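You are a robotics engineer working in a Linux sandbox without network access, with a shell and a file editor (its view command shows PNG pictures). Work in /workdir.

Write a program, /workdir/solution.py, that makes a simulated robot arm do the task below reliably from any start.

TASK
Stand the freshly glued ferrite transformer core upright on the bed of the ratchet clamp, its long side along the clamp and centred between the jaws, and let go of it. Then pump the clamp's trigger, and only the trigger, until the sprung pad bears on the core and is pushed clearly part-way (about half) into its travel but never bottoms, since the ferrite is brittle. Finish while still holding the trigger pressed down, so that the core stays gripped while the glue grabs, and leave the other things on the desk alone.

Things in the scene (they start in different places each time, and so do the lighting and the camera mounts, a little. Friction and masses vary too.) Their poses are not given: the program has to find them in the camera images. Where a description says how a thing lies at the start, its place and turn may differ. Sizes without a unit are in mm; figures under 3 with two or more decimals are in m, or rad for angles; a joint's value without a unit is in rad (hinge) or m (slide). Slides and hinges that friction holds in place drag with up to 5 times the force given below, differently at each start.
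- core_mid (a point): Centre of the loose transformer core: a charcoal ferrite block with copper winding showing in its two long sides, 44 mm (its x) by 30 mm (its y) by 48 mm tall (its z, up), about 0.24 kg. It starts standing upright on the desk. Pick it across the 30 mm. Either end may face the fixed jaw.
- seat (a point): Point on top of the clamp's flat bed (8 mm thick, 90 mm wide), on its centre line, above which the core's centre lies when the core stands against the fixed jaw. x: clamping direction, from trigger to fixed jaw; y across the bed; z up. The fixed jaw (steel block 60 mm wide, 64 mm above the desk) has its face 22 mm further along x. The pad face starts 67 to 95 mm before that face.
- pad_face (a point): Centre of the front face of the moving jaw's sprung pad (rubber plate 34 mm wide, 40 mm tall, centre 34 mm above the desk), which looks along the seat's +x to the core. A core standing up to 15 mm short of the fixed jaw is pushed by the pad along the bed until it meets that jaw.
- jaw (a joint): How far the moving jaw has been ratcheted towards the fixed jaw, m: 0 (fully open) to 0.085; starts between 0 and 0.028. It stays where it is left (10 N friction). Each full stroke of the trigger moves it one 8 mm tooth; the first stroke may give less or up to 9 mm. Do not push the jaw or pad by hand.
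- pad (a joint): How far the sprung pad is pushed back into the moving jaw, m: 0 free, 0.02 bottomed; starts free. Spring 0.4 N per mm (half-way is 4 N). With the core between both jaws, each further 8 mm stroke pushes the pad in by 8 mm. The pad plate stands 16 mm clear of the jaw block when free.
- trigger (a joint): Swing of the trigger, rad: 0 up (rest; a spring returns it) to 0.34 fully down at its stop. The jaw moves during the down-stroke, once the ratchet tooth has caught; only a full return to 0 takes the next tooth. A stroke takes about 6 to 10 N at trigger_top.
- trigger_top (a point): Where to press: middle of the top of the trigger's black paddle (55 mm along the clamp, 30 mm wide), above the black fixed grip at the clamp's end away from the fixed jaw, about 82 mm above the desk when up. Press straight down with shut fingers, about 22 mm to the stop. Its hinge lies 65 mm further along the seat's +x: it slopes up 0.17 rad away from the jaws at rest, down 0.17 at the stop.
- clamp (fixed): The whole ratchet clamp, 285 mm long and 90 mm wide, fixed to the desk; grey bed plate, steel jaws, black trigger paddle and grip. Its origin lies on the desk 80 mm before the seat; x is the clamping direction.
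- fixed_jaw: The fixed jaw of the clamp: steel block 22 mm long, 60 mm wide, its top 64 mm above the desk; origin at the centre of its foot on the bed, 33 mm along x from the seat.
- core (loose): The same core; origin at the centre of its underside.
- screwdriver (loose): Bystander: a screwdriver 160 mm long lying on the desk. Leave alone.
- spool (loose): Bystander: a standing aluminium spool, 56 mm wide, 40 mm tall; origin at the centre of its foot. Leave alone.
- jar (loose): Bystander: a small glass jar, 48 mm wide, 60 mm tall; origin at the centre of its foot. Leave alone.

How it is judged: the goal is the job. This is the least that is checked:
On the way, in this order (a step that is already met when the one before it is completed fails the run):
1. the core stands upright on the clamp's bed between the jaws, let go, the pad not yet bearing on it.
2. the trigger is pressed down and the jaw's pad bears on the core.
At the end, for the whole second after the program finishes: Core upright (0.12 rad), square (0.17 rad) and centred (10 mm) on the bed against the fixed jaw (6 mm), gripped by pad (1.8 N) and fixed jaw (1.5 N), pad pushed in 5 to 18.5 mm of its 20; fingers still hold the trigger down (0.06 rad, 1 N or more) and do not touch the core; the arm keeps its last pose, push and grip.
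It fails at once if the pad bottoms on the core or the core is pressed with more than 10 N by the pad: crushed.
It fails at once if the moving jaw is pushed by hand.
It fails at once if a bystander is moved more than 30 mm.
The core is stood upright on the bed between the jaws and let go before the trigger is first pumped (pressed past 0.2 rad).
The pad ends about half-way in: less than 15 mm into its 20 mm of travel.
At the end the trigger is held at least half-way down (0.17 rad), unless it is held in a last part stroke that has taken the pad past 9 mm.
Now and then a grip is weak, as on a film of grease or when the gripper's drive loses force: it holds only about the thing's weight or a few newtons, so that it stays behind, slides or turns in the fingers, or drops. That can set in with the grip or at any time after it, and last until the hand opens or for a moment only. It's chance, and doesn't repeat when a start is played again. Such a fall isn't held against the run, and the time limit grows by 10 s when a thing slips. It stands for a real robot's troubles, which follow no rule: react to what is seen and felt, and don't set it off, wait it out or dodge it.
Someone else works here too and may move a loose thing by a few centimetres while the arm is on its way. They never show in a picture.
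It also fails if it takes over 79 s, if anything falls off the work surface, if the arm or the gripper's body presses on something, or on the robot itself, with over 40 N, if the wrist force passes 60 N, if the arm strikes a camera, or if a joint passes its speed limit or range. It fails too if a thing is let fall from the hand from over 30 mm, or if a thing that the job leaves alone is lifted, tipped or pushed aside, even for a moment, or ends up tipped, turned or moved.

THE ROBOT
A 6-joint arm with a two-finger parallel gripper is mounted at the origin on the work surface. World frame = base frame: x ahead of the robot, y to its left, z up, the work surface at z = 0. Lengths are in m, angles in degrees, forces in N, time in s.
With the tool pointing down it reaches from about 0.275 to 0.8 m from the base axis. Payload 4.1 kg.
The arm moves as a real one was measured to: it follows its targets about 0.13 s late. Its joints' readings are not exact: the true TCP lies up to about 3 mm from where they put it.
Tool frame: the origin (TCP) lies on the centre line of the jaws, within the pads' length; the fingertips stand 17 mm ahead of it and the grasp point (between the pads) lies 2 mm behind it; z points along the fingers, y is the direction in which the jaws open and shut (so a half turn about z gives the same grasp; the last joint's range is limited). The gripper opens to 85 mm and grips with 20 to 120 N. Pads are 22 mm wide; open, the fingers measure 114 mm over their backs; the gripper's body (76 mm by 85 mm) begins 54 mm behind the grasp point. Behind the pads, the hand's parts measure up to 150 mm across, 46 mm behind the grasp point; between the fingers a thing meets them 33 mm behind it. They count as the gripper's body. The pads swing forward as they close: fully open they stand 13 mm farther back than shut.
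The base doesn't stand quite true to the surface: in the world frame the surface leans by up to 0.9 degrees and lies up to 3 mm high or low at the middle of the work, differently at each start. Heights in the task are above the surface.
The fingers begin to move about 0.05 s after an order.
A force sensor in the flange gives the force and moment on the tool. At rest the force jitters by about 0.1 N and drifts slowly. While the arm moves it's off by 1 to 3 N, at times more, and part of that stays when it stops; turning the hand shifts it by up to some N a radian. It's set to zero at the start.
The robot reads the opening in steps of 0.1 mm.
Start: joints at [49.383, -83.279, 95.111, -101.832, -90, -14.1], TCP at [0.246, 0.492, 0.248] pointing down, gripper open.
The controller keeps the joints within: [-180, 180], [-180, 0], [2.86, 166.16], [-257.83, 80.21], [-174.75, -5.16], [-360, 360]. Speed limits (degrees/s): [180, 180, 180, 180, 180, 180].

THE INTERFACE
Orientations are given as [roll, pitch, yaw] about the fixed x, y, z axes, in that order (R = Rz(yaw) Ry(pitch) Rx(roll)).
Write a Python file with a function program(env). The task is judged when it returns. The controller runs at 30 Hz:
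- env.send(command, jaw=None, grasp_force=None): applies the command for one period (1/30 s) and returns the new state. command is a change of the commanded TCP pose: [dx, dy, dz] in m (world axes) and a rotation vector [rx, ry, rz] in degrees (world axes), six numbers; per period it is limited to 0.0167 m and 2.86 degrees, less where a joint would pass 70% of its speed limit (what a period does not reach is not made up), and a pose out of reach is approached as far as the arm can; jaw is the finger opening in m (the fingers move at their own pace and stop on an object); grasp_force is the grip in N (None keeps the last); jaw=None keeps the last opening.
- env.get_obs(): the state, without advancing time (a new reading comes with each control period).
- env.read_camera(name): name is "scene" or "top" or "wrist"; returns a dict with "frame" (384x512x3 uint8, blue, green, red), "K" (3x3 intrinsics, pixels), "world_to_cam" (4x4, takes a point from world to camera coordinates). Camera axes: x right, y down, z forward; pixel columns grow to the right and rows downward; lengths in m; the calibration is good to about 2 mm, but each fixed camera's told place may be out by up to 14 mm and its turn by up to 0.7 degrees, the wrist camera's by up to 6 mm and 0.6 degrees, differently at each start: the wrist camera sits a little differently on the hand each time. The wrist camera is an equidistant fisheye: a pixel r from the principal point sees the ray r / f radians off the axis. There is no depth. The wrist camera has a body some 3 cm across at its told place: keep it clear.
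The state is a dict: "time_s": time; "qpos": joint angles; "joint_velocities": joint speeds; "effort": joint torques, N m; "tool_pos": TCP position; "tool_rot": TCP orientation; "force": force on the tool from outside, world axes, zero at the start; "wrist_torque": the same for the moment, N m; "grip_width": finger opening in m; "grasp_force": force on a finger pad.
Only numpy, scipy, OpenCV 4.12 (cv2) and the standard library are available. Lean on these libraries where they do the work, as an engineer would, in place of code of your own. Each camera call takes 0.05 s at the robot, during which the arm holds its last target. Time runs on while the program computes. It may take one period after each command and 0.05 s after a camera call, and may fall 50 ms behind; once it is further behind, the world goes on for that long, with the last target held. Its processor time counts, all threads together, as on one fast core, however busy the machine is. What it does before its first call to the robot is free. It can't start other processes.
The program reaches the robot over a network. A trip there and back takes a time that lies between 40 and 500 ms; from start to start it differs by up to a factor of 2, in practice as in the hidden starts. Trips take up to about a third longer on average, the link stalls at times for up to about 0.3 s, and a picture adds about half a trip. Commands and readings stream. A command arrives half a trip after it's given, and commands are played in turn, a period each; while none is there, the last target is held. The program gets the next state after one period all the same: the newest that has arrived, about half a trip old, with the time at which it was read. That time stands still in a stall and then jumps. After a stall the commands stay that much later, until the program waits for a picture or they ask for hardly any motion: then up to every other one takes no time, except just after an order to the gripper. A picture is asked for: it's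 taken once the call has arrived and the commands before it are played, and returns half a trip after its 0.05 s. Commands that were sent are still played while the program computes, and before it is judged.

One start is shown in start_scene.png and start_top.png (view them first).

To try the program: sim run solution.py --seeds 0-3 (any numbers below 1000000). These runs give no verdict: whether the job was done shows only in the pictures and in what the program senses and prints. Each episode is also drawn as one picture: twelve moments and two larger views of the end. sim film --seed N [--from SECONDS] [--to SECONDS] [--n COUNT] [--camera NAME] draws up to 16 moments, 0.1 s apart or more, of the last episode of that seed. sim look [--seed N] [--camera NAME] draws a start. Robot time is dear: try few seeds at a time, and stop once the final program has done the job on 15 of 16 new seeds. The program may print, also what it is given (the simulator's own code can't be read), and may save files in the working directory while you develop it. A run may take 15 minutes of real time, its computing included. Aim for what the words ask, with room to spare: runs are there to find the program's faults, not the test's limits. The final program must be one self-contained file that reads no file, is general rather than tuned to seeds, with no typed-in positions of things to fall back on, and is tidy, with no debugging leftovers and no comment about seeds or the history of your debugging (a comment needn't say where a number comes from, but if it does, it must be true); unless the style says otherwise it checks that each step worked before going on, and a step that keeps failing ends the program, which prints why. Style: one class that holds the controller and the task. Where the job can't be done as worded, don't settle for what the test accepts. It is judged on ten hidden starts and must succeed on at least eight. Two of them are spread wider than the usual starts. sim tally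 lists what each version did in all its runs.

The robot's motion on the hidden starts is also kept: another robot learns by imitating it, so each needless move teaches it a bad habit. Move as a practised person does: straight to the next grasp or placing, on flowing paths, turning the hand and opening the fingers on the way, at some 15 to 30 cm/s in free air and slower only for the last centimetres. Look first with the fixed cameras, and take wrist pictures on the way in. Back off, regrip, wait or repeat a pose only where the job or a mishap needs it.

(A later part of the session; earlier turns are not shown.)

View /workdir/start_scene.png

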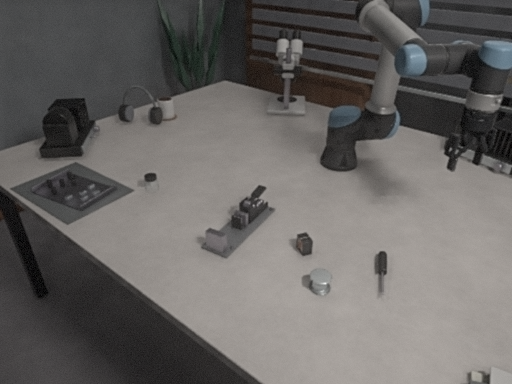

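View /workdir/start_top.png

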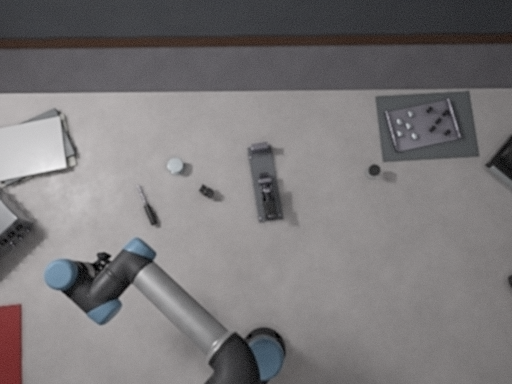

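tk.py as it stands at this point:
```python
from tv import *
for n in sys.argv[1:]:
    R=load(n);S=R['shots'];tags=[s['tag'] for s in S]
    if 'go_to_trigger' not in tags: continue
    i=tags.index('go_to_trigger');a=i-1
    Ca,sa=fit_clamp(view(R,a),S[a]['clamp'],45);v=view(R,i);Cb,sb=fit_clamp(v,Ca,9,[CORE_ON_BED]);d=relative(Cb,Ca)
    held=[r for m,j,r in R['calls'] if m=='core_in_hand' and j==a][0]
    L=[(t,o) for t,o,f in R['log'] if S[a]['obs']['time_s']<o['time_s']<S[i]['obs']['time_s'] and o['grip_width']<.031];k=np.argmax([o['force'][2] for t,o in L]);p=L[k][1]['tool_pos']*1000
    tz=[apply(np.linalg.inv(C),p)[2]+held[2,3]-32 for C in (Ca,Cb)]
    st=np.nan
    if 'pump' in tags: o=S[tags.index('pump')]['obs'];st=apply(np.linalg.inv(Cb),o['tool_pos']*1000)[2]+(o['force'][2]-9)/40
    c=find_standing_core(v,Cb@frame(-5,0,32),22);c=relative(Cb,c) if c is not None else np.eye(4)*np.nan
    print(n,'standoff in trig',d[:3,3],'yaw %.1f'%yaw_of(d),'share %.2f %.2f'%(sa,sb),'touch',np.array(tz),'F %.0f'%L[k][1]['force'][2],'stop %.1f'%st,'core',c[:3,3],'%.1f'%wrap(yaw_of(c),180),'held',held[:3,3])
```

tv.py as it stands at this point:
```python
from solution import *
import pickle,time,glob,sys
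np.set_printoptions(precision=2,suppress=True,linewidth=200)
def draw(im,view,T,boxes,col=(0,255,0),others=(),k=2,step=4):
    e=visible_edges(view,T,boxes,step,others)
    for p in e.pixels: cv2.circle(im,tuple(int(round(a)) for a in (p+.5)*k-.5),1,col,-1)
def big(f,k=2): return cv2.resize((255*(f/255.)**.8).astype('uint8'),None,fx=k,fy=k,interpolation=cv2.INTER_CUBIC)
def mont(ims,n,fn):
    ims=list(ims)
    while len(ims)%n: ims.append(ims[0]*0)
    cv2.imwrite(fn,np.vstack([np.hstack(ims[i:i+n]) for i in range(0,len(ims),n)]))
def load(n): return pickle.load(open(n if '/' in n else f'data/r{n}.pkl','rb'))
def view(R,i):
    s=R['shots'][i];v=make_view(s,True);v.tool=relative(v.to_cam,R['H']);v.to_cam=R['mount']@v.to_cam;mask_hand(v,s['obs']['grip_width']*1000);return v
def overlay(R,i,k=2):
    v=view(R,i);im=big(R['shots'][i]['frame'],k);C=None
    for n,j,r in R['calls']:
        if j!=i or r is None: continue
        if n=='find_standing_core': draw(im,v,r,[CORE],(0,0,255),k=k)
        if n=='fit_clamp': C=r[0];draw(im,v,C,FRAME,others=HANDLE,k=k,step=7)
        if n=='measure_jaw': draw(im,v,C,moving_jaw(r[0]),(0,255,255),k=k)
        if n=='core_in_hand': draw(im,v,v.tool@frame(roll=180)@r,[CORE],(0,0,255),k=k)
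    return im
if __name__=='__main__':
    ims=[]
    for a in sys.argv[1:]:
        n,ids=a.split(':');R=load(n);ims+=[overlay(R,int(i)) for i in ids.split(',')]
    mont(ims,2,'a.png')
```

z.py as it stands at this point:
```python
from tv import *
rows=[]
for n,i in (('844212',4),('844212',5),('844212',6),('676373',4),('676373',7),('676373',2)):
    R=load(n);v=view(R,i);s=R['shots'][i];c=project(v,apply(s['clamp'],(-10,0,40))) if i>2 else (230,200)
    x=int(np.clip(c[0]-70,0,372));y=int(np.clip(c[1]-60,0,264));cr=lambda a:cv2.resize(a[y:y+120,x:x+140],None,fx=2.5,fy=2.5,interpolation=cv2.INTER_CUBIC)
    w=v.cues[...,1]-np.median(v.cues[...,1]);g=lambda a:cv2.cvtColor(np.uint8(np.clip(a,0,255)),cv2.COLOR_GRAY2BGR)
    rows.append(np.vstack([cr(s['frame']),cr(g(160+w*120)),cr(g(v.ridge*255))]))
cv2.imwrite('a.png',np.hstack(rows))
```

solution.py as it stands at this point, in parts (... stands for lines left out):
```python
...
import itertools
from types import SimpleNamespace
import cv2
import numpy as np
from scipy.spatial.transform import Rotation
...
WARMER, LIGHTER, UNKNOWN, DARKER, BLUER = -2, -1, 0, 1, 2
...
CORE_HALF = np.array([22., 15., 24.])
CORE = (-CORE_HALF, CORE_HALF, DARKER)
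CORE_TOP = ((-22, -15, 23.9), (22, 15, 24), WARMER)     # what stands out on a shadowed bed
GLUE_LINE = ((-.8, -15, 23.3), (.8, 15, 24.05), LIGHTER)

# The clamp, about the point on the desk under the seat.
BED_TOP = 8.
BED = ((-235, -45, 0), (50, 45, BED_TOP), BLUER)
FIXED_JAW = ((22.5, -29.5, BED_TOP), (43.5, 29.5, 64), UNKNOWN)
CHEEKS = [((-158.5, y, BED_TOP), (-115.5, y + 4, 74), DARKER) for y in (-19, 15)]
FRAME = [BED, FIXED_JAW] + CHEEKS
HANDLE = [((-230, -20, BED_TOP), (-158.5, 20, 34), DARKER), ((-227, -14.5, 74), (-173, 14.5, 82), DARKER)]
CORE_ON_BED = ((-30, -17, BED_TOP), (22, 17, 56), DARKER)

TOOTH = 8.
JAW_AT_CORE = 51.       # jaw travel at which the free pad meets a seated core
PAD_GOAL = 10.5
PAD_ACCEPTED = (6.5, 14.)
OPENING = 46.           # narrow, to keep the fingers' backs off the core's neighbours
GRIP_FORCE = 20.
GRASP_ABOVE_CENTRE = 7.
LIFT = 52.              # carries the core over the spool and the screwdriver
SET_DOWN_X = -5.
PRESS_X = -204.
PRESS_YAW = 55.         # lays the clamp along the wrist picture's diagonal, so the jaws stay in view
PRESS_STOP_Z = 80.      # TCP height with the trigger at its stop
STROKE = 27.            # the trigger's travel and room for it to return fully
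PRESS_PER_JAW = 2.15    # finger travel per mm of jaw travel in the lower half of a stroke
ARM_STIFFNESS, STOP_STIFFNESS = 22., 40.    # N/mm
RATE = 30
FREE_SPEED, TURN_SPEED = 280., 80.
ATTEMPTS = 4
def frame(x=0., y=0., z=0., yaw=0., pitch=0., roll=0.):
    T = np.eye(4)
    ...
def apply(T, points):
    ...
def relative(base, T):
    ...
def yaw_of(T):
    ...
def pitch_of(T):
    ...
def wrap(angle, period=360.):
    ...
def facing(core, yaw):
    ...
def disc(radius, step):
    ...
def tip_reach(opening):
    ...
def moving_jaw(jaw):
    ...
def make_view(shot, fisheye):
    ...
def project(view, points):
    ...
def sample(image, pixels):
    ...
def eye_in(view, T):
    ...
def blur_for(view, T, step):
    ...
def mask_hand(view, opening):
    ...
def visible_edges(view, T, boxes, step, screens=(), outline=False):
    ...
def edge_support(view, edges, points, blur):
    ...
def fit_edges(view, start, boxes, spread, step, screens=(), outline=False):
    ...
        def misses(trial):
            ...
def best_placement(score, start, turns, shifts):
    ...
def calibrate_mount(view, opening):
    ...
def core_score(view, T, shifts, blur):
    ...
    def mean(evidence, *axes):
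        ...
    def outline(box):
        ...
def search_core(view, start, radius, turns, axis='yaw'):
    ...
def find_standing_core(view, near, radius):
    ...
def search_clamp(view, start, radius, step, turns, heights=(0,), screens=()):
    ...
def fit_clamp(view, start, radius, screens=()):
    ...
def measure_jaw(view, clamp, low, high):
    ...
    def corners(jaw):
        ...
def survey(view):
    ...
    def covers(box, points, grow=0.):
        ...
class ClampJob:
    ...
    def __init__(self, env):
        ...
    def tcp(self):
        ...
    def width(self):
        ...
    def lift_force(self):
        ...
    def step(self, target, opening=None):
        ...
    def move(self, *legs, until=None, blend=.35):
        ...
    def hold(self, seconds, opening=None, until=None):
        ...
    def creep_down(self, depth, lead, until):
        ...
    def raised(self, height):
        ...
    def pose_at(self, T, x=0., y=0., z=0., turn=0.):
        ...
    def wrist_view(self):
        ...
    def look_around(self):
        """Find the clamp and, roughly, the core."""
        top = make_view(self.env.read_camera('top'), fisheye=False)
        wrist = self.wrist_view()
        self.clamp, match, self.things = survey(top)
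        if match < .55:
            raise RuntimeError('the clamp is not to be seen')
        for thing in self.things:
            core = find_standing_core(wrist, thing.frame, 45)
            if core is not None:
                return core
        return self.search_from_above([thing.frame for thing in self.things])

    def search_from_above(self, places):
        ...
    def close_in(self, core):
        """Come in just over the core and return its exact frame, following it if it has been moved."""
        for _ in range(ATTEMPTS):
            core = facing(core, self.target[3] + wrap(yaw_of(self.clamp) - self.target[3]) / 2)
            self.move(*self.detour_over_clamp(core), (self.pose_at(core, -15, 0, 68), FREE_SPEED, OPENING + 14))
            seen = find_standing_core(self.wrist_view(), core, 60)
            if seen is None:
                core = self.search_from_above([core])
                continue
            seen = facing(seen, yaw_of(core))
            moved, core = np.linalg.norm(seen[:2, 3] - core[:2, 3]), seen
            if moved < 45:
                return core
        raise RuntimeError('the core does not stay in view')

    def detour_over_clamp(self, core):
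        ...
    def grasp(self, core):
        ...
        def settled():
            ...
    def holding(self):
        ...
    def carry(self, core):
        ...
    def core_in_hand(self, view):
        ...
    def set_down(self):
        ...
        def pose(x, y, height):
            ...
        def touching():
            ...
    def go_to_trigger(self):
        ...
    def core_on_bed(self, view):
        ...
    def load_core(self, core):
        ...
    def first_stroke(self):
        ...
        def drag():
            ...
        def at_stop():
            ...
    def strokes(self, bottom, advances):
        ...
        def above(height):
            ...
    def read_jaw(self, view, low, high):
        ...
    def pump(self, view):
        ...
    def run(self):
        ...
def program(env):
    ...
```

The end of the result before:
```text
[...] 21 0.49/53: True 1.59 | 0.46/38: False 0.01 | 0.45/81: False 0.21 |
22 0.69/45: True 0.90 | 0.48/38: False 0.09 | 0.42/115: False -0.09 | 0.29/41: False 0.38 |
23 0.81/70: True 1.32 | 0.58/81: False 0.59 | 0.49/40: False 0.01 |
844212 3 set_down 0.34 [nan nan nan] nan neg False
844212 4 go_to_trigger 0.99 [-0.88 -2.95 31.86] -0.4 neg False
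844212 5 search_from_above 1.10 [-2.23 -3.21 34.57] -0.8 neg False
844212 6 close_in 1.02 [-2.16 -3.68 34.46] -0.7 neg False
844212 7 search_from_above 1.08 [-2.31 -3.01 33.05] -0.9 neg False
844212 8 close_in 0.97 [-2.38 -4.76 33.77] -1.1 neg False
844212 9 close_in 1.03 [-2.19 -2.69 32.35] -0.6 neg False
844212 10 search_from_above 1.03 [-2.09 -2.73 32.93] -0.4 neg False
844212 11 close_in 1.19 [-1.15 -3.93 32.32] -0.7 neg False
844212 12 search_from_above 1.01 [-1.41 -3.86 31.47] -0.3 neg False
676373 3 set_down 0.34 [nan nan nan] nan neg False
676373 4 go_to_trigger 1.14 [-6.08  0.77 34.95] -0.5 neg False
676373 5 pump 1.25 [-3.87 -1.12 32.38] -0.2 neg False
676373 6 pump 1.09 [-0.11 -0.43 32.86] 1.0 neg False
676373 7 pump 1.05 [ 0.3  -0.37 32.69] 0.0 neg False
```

```bash
cd /workdir; export OMP_NUM_THREADS=1; python3 - <<'E'
s=open('solution.py').read()
def rep(a,b):
    global s
    assert s.count(a)==1,(s.count(a),a); s=s.replace(a,b)
rep("BED = ((-235, -45, 0), (50, 45, BED_TOP), BLUER)","BED = ((-235, -45, BED_TOP - 1), (50, 45, BED_TOP), BLUER)     # its top only: the sides take the desk's tint")
rep("""        return self.search_from_above([thing.frame for thing in self.things])
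""","""        return self.things[0].frame
""")
rep("""        if match < .55:
            raise RuntimeError('the clamp is not to be seen')""","""        if match < .55 or not self.things:
            raise RuntimeError('the top camera does not show the clamp and the core')""")
rep("core = self.search_from_above([core])","core = self.search_from_above([core] + [thing.frame for thing in self.things])")
open('solution.py','w').write(s)
E
python3 tk.py 844212 676373; cat solution.py devtail.py > dev.py; sim run dev.py --seeds 3-6
```

```text
844212 standoff in trig [ 1.07 -0.98  0.53] yaw -0.1 share 0.84 0.82 touch [-1.4  -0.83] F 10 stop nan core [-1.09 -2.87 31.35] -0.3 held [-0.66  0.43 -6.39]
676373 standoff in trig [ 0.39 -1.07  0.21] yaw -0.5 share 0.83 0.84 touch [-2.03 -1.76] F 12 stop 78.4 core [-3.19 -2.52 31.29] -0.6 held [-1.22 -0.11 -6.7 ]
seed 3: ran (22.0 s, 0.53 s of it while the program computed)
  peaks (forces smoothed over 0.04 s; joint_speed as a share of its limit): {'wrist_N': 27.55, 'joint_speed': 0.53}; upsets: ['core was moved 25 mm at 1.2 s']
  printed:
      0.4 find_standing_core None
      0.4 find_standing_core None
      0.4 find_standing_core None
      2.3 find_standing_core [313.1 284.5  18.4] y121.0 p0.5 | in clamp [-260.8  465.7   18.4] y119.0 p0.5
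      3.8 grasp True w 29.7 f 20.9
      6.5 fit_clamp [ 607.1 -149.7   -4.8] y4.0 p-0.1 d[17.9 21.6 -4.8] y2.0 p-0.1 share 0.84
      6.5 core_in_hand [-0.7 -0.2 -7.3] y-0.0 p0.6
      8.1 creep_down True at [-4.3  0.2 41.3]
      9.8 fit_clamp [ 606.9 -148.5   -4.4] y4.3 p-0.8 d[-0.1  1.2  0.4] y0.4 p-0.7 share 0.84
      9.8 find_standing_core [ 601.1 -147.1   30.9] y4.1 p-0.8 | in clamp [-5.2  2.2 35.3] y-0.3 p-0.0
      9.8 fit_clamp [ 607.  -148.4   -4.3] y4.4 p-0.9 d[0.1 0.1 0.1] y0.0 p-0.1 share 0.82
      9.8 measure_jaw -0.2 support 0.53  F -0.9
     11.9 creep_down True at [-204.    -0.3   78.9]
     12.2 fit_clamp [ 607.2 -148.4   -4.6] y4.3 p-0.8 d[ 0.3  0.1 -0.2] y-0.0 p-0.0 share 0.80
     12.2 measure_jaw 3.4 support 0.51  F 18.4
     19.2 fit_clamp [ 607.2 -148.4   -4.4] y4.3 p-0.8 d[ 0.3  0.1 -0. ] y-0.0 p0.0 share 0.81
     19.2 measure_jaw 52.4 support 0.41  F 15.4
     20.6 fit_clamp [ 607.2 -148.4   -4.4] y4.3 p-0.7 d[ 0.3  0.  -0. ] y-0.0 p0.0 share 0.80
     20.6 measure_jaw 60.6 support 0.42  F 15.2
     20.6 find_standing_core None
    stopped: the core is not seen to stand square between the jaws
    data/r247719.pkl
seed 4: ran (18.52 s, 0.4 s of it while the program computed)
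  peaks (forces smoothed over 0.04 s; joint_speed as a share of its limit): {'wrist_N': 27.83, 'joint_speed': 0.44}
  printed:
      0.3 find_standing_core [503.6 319.7  23.2] y110.9 p0.0 | in clamp [-283.5  437.6   23.2] y128.9 p0.0
      2.3 find_standing_core [501.6 317.4  22.4] y110.6 p0.1 | in clamp [-284.7  434.8   22.4] y128.6 p0.1
      3.6 grasp True w 29.7 f 22.7
      6.4 fit_clamp [ 653.8 -189.     0.3] y-18.7 p0.6 d[16.6  0.2  0.3] y-0.7 p0.6 share 0.90
      6.4 core_in_hand [-0.1  0.3 -6.4] y0.2 p-0.0
      8.4 creep_down True at [-4.8 -0.3 37.5]
     10.1 fit_clamp [ 653.1 -187.6   -0.5] y-18.3 p0.5 d[-1.2  1.1 -0.8] y0.4 p-0.1 share 0.84
     10.1 find_standing_core [ 651.5 -185.2   33.6] y-18.5 p0.5 | in clamp [-2.6  1.8 34.1] y-0.2 p-0.0
     10.1 fit_clamp [ 653.1 -187.5   -0.5] y-18.3 p0.5 d[0. 0. 0.] y-0.0 p-0.0 share 0.86
     10.1 measure_jaw 19.4 support 0.48  F -0.6
     12.0 creep_down True at [-203.9   -0.1   79.2]
     12.3 fit_clamp [ 653.2 -187.5   -0.6] y-18.4 p0.5 d[ 0.2  0.1 -0.1] y-0.1 p-0.0 share 0.82
     12.3 measure_jaw 27.4 support 0.39  F 19.3
     15.8 fit_clamp [ 653.3 -187.5   -0.5] y-18.4 p0.4 d[0.2 0.1 0. ] y-0.1 p-0.1 share 0.85
     15.8 measure_jaw 52.4 support 0.37  F 16.8
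     17.2 fit_clamp [ 653.3 -187.6   -0.5] y-18.4 p0.5 d[0.2 0.1 0. ] y-0.1 p-0.0 share 0.83
     17.2 measure_jaw 60.4 support 0.39  F 16.3
     17.2 find_standing_core [ 655.7 -185.4   31.3] y-17.8 p0.4 | in clamp [ 1.6  2.9 31.8] y0.5 p-0.1
    done: the pad is 9.4 mm in and the trigger is held down
    data/r818061.pkl
seed 5: ran (19.84 s, 0.47 s of it while the program computed)
  peaks (forces smoothed over 0.04 s; joint_speed as a share of its limit): {'wrist_N': 31.23, 'joint_speed': 0.46}
  printed:
      0.5 find_standing_core [531.7 297.3  24.4] y153.3 p0.0 | in clamp [-174.1  398.3   24.4] y163.3 p0.0
      2.7 find_standing_core [529.  299.5  24.6] y-26.1 p0.1 | in clamp [-177.2  400.    24.6] y-16.1 p0.1
      4.0 grasp True w 29.7 f 20.9
      6.3 fit_clamp [ 641.2 -120.9   -5. ] y-10.0 p0.3 d[ 6.4  5.5 -5. ] y0.0 p0.3 share 0.88
      6.3 core_in_hand [-0.6  0.3 -7.1] y0.1 p0.2
      8.2 creep_down True at [-4.5 -0.2 39.4]
     10.0 fit_clamp [ 641.3 -120.8   -4.6] y-9.5 p-0.3 d[0.1 0.1 0.4] y0.5 p-0.6 share 0.86
     10.0 find_standing_core [ 637.  -118.6   30.7] y-10.3 p-0.3 | in clamp [-4.4  1.9 35.3] y-0.8 p-0.0
     10.0 fit_clamp [ 641.4 -120.8   -4.6] y-9.5 p-0.4 d[ 0.1  0.  -0. ] y-0.0 p-0.1 share 0.82
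     10.0 measure_jaw 15.8 support 0.56  F -0.1
     11.9 creep_down True at [-203.9   -0.1   80. ]
     12.3 fit_clamp [ 641.4 -120.8   -5.3] y-9.5 p-0.1 d[ 0.1  0.  -0.7] y-0.0 p0.2 share 0.76
     12.3 measure_jaw 19.8 support 0.46  F 20.0
     17.0 fit_clamp [ 641.4 -120.8   -5.1] y-9.5 p-0.2 d[ 0.1  0.  -0.5] y-0.0 p0.1 share 0.77
     17.0 measure_jaw 52.8 support 0.41  F 17.8
     18.4 fit_clamp [ 641.4 -120.8   -5. ] y-9.5 p-0.2 d[ 0.1  0.  -0.4] y-0.0 p0.1 share 0.79
     18.4 measure_jaw 60.8 support 0.43  F 18.4
     18.4 find_standing_core [ 642.9 -120.8   27.4] y-9.2 p-0.4 | in clamp [ 1.7  0.7 32. ] y0.3 p-0.1
    done: the pad is 9.8 mm in and the trigger is held down
    data/r285839.pkl
seed 6: ran (19.19 s, 0.46 s of it while the program computed)
  peaks (forces smoothed over 0.04 s; joint_speed as a share of its limit): {'wrist_N': 27.41, 'joint_speed': 0.46}
  printed:
      0.3 find_standing_core [534.9 255.6  24. ] y106.2 p-0.1 | in clamp [-119.5  296.2   24. ] y111.7 p-0.1
      2.6 find_standing_core [533.1 254.7  24.9] y104.7 p-0.1 | in clamp [-121.2  295.2   24.9] y110.2 p-0.1
      3.8 grasp True w 29.7 f 22.6
      6.1 fit_clamp [628.9 -43.7  -0.3] y-5.2 p0.2 d[ 2.8  7.2 -0.3] y0.3 p0.2 share 0.93
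      6.1 core_in_hand [ 0.   0.1 -6.8] y0.0 p0.0
      7.9 creep_down True at [-5.  -0.1 38.8]
      9.6 fit_clamp [628.2 -42.8  -1.5] y-5.1 p0.6 d[-0.8  0.9 -1.2] y0.1 p0.3 share 0.86
      9.6 find_standing_core [624.4 -40.2  33.3] y-5.5 p0.5 | in clamp [-4.3  2.5 34.7] y-0.4 p-0.1
      9.6 fit_clamp [628.2 -42.7  -1.5] y-5.1 p0.6 d[-0.  0.  0.] y-0.0 p0.0 share 0.86
      9.6 measure_jaw 17.2 support 0.50  F -0.0
     11.4 creep_down True at [-203.9   -0.2   79.4]
     11.6 fit_clamp [628.3 -42.7  -1.6] y-5.1 p0.6 d[ 0.1  0.1 -0.1] y-0.1 p0.1 share 0.83
     11.6 measure_jaw 19.6 support 0.43  F 20.6
     16.4 fit_clamp [628.3 -42.7  -1.5] y-5.1 p0.6 d[0.1 0.1 0. ] y-0.0 p0.1 share 0.82
     16.4 measure_jaw 52.0 support 0.39  F 17.1
     17.8 fit_clamp [628.3 -42.7  -1.5] y-5.1 p0.6 d[ 0.1  0.1 -0. ] y-0.1 p0.1 share 0.80
     17.8 measure_jaw 60.0 support 0.41  F 16.7
     17.8 find_standing_core [629.3 -41.2  31.2] y-4.9 p0.5 | in clamp [ 0.6  1.9 32.7] y0.2 p-0.1
    done: the pad is 9.0 mm in and the trigger is held down
    data/r834701.pkl
seed 3 drawn, picture: /workdir/pics/film_10_3.png
seed 4 drawn, picture: /workdir/pics/film_10_4.png
seed 5 drawn, picture: /workdir/pics/film_10_5.png
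seed 6 drawn, picture: /workdir/pics/film_10_6.png
4 run
```

```bash
cd /workdir; python3 tv.py 247719:4,6,7,2 285839:6,7; python3 tk.py 247719 818061 285839 834701
```

View /workdir/a.png

View /workdir/pics/film_10_4.png

```text
247719 standoff in trig [ 0.1  -1.2  -0.44] yaw -0.4 share 0.84 0.84 touch [1.73 1.34] F 11 stop 79.1 core [-5.17  2.24 35.27] -0.3 held [-0.69 -0.23 -7.35]
818061 standoff in trig [ 1.17 -1.13  0.85] yaw -0.4 share 0.90 0.84 touch [-1.03 -0.16] F 11 stop 79.4 core [-2.56  1.78 34.1 ] -0.2 held [-0.06  0.28 -6.39]
285839 standoff in trig [-0.06 -0.08 -0.37] yaw -0.5 share 0.88 0.86 touch [ 0.09 -0.24] F 10 stop 80.2 core [-4.42  1.89 35.34] -0.8 held [-0.56  0.25 -7.11]
834701 standoff in trig [ 0.83 -0.88  1.21] yaw -0.1 share 0.93 0.86 touch [-0.12  1.06] F 12 stop 79.5 core [-4.34  2.5  34.75] -0.4 held [ 0.02  0.09 -6.77]
```

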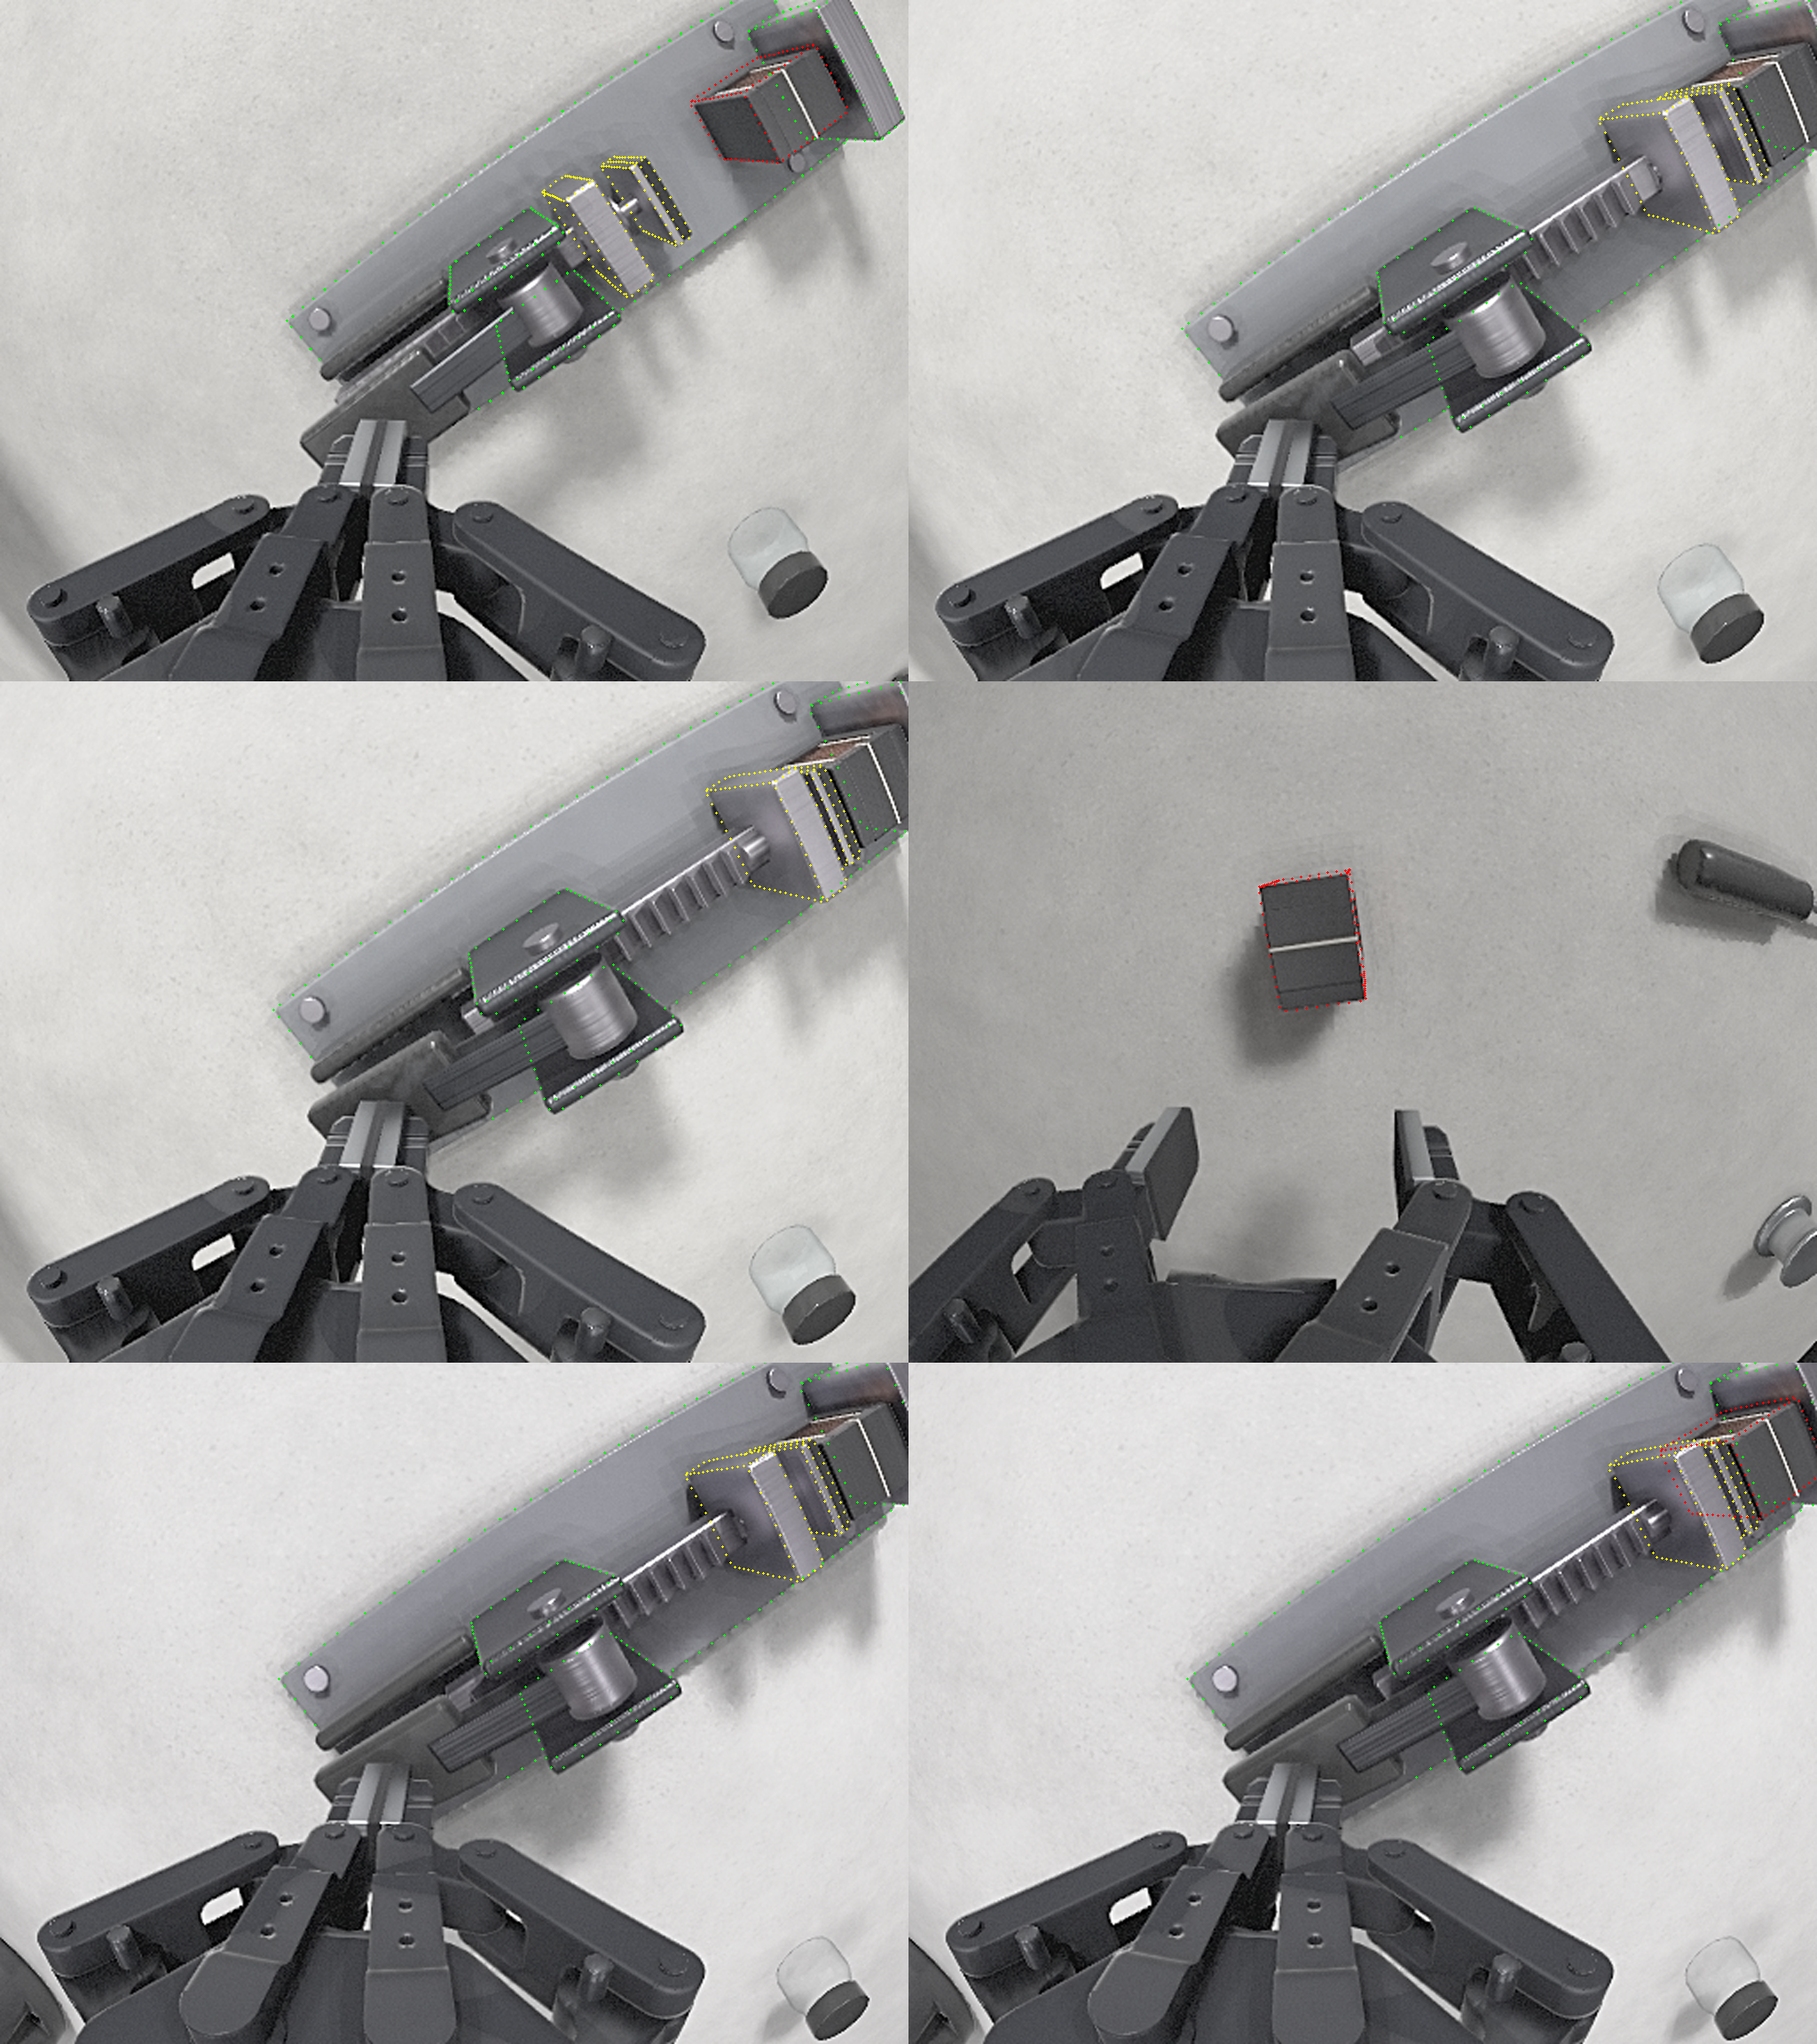

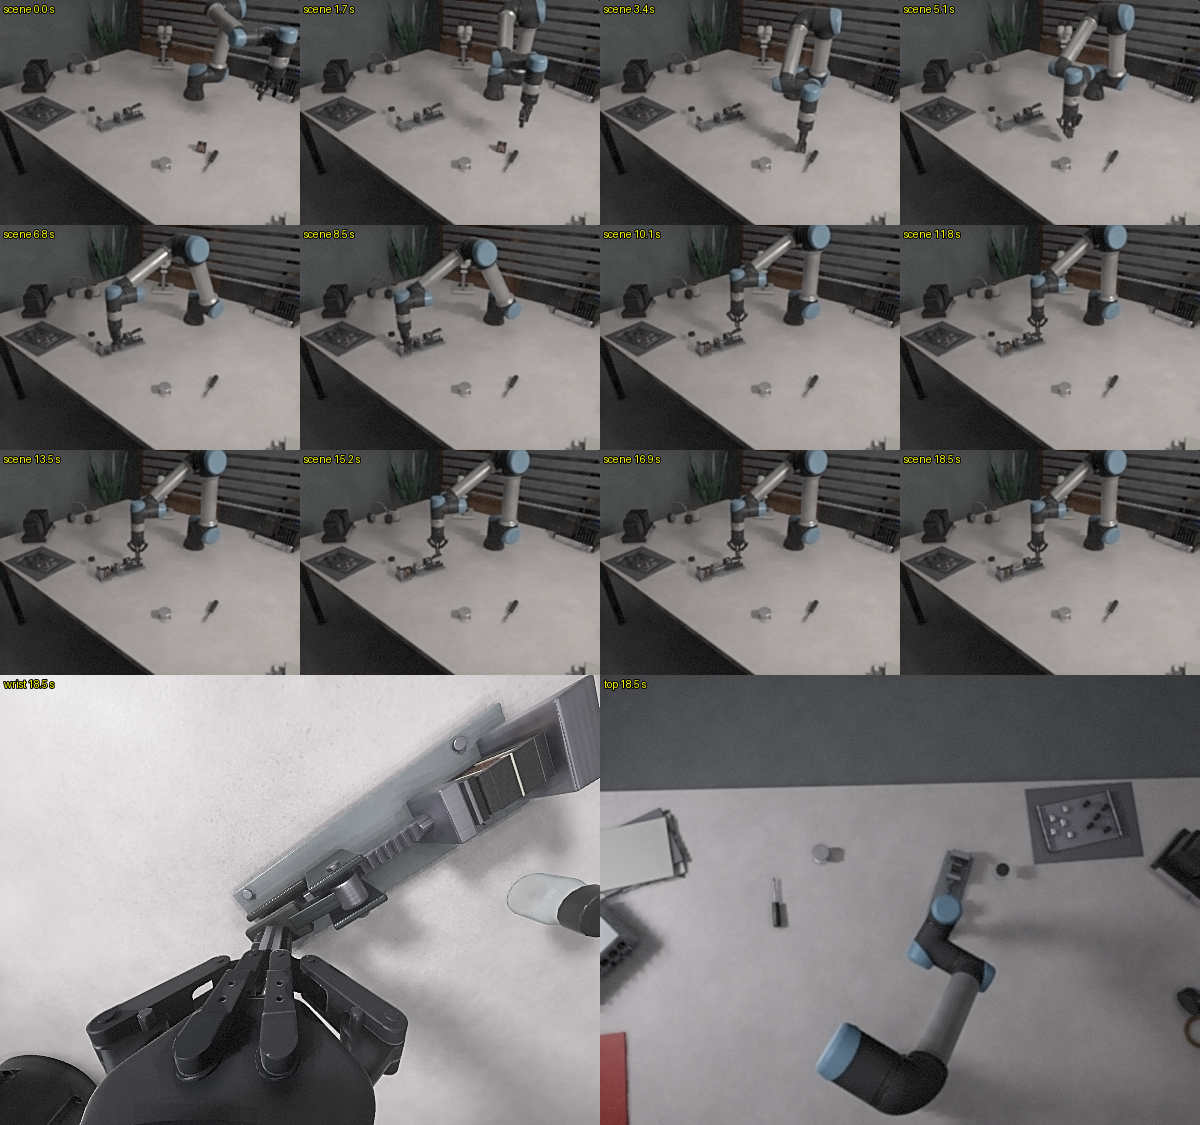

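```bash
cd /workdir; cat > z.py <<'E'
from tv import *
for n in '676373 247719 818061 285839 834701'.split():
    R=load(n);S=R['shots'];C=[r for a,j,r in R['calls'] if a=='fit_clamp'][1][0];Ci=np.linalg.inv(C)
    t0,t1,t2=[S[i]['obs']['time_s'] for i in (4,5,6)];f0=S[4]['obs']['force'][2]
    print(n,' '.join('%.1f:%.0f'%(apply(Ci,o['tool_pos']*1000)[2],o['force'][2]-f0) for t,o,f in R['log'] if t0+.35<o['time_s']<t1))
    print('   ',' '.join('%.1f:%.0f'%(apply(Ci,o['tool_pos']*1000)[2],o['force'][2]-f0) for t,o,f in R['log'] if t1+1.2<o['time_s']<t1+2.5))
v=view(R,5);v.to_cam=R['H']
for yaw in (45,48,51,55):
    for x in(-204,):
        v.to_cam=R['H']@np.linalg.inv(frame(x,0,79,yaw,0,180));print(yaw,project(v,np.array([(0,15,56),(0,-15,56),(22,30,64),(22,-30,64),(22,15,56)])).round().tolist())
E
python3 z.py
```

```text
676373 110.4:0 110.3:0 110.0:-0 109.3:-0 108.3:-0 106.8:1 105.1:1 103.3:4 101.4:2 99.5:1 97.5:1 96.5:2 93.6:2 92.2:2 90.2:2 89.1:2 87.6:2 86.5:4 85.8:6 84.9:7 84.1:7 83.6:7 83.3:8 83.0:8 82.9:8 82.8:8 82.7:7 82.6:8 82.5:8 82.3:8 82.1:8 82.0:8 81.8:8 81.7:8 81.5:8 81.4:8 81.2:8 81.1:8 80.9:8 80.8:8 80.6:7 80.5:8 80.3:8 80.1:8 80.0:9 79.9:9 79.7:8 79.6:8 79.4:11 79.3:13 79.2:15 79.1:17 79.1:19
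    79.3:15 79.2:15 79.2:16 79.3:15 79.3:13 79.8:6 80.6:2 82.0:1 83.3:1 86.2:0 88.8:-1 91.0:-1 93.8:-0 97.3:-0 99.9:1 101.6:1 103.6:1 104.0:-0 104.1:-0 103.5:2 102.1:4 100.7:7 97.4:7 95.0:6 92.5:7 89.9:8 87.5:7 85.3:8 83.9:8 82.1:8 81.3:8 80.4:8 79.7:7 79.4:12 79.3:14 79.2:16 79.2:16 79.2:16
247719 113.4:1 112.9:1 111.5:0 109.9:0 108.7:1 106.8:1 104.4:-0 102.5:1 100.7:2 99.2:2 96.8:2 95.4:3 93.2:2 91.5:2 90.7:2 88.7:6 87.6:7 86.8:8 85.9:8 84.9:8 84.2:9 83.6:8 83.3:9 83.1:9 82.9:8 82.8:8 82.8:9 82.7:9 82.6:8 82.6:8 82.6:8 82.0:9 81.9:8 81.8:9 81.6:8 81.5:8 81.5:8 81.4:8 81.2:8 81.0:8 80.8:7 80.7:7 80.5:8 80.4:8 80.2:8 80.0:8 79.9:7 79.8:8 79.6:7 79.4:8 79.3:7 79.1:11 79.1:13 79.0:14 78.9:17 78.8:19
    79.1:13 79.0:15 79.0:16 79.0:15 79.1:12 79.5:5 80.3:3 81.7:1 82.6:2 85.4:0 88.6:2 91.5:1 94.3:-1 97.1:1 99.6:1 101.8:1 103.3:1 103.9:1 103.8:1 102.9:3 101.8:4 99.4:8 97.2:8 94.8:8 93.5:8 89.7:8 87.9:9 85.2:8 83.3:9 81.9:8 81.1:9 80.0:4 79.5:8 79.2:10 79.1:12 79.0:15 79.0:16 79.0:15 79.0:14
818061 111.9:2 110.4:0 109.3:1 107.1:1 105.7:1 103.7:1 101.3:7 99.4:7 97.9:7 95.4:7 93.5:7 91.7:8 90.1:8 88.8:8 88.2:9 86.5:9 85.6:10 84.8:9 84.1:9 83.6:9 83.2:9 83.0:9 82.9:10 82.8:9 82.7:9 82.6:9 82.4:9 82.3:10 82.1:9 82.0:9 81.7:9 81.5:9 81.3:9 81.3:9 81.0:9 80.9:9 80.7:9 80.5:9 80.3:9 80.2:9 80.0:9 79.9:9 79.6:9 79.5:10 79.4:14 79.3:16 79.2:17 79.1:20
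    79.3:15 79.3:16 79.3:16 79.4:14 79.5:11 80.3:5 81.6:2 83.4:2 85.1:1 88.2:0 90.3:1 93.9:-0 96.7:0 99.4:2 101.7:2 103.3:2 104.2:2 104.3:2 103.6:3 102.6:4 100.3:8 98.7:8 95.8:8 93.9:7 90.7:7 88.2:9 86.0:9 84.0:9 82.5:10 81.4:10 80.5:3 79.9:9 79.5:11 79.4:15 79.3:16 79.3:17 79.3:17 79.4:14
285839 113.0:1 112.5:1 111.3:0 109.5:1 107.9:0 106.5:0 104.6:1 102.2:2 100.7:2 98.2:2 97.2:3 94.8:2 92.9:3 90.8:8 89.4:8 88.5:9 87.9:8 86.2:9 85.3:9 84.7:9 84.4:8 83.5:9 83.2:9 83.0:9 82.8:8 82.8:8 82.7:8 82.7:8 82.6:8 82.6:8 82.4:8 82.2:7 81.9:8 81.7:8 81.6:8 81.5:8 81.4:8 81.3:8 81.1:8 81.1:8 80.8:8 80.6:8 80.5:8 80.4:9 80.3:11 80.2:13 80.1:15 80.1:16 80.0:18 79.9:21
    80.2:13 80.1:15 80.1:16 80.1:16 80.2:14 80.3:11 80.7:6 81.7:1 83.7:2 85.3:1 88.2:1 91.2:1 93.8:1 96.4:1 99.1:2 101.5:2 103.0:1 104.4:1 105.1:-0 105.2:0 103.8:3 102.0:8 100.0:8 98.3:7 95.3:7 92.7:8 90.2:8 89.0:8 85.7:9 84.0:8 82.7:8 81.7:6 80.9:7 80.7:9 80.2:12 80.1:16 80.1:16 80.1:17 80.1:16
834701 110.8:0 110.3:0 109.1:0 107.7:1 106.9:2 104.3:2 102.9:4 100.9:3 98.5:3 96.5:2 95.0:2 92.7:2 91.0:2 89.4:2 88.1:3 87.0:3 86.0:6 85.6:8 85.6:8 85.6:8 85.6:8 83.1:9 83.0:9 82.9:9 82.8:9 82.7:9 82.7:9 82.6:9 82.4:9 82.2:9 82.0:9 81.8:9 81.6:9 81.4:9 81.3:9 81.0:9 80.8:9 80.7:9 80.5:9 80.3:9 80.1:9 79.9:9 79.7:7 79.6:10 79.5:14 79.4:17 79.3:20
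    80.1:6 79.7:8 79.5:14 79.4:16 79.4:15 79.6:8 80.2:5 81.0:2 82.5:2 85.2:-0 87.7:-0 90.5:0 93.4:-1 96.1:-1 98.9:0 100.7:1 103.1:1 104.0:1 104.5:0 104.3:0 102.7:4 101.4:8 98.8:7 96.5:8 94.0:8 91.4:7 89.5:7 87.1:10 84.6:9 82.9:9 81.7:9 81.0:9 80.1:5 79.7:8 79.5:13 79.4:15 79.4:15 79.6:11
45 [[450.0, -11.0], [478.0, 30.0], [458.0, -50.0], [513.0, 32.0], [466.0, -26.0]]
48 [[461.0, 4.0], [486.0, 45.0], [472.0, -34.0], [520.0, 49.0], [478.0, -11.0]]
51 [[471.0, 18.0], [492.0, 61.0], [484.0, -19.0], [526.0, 66.0], [488.0, 5.0]]
55 [[482.0, 38.0], [500.0, 81.0], [498.0, 3.0], [532.0, 89.0], [500.0, 26.0]]
```

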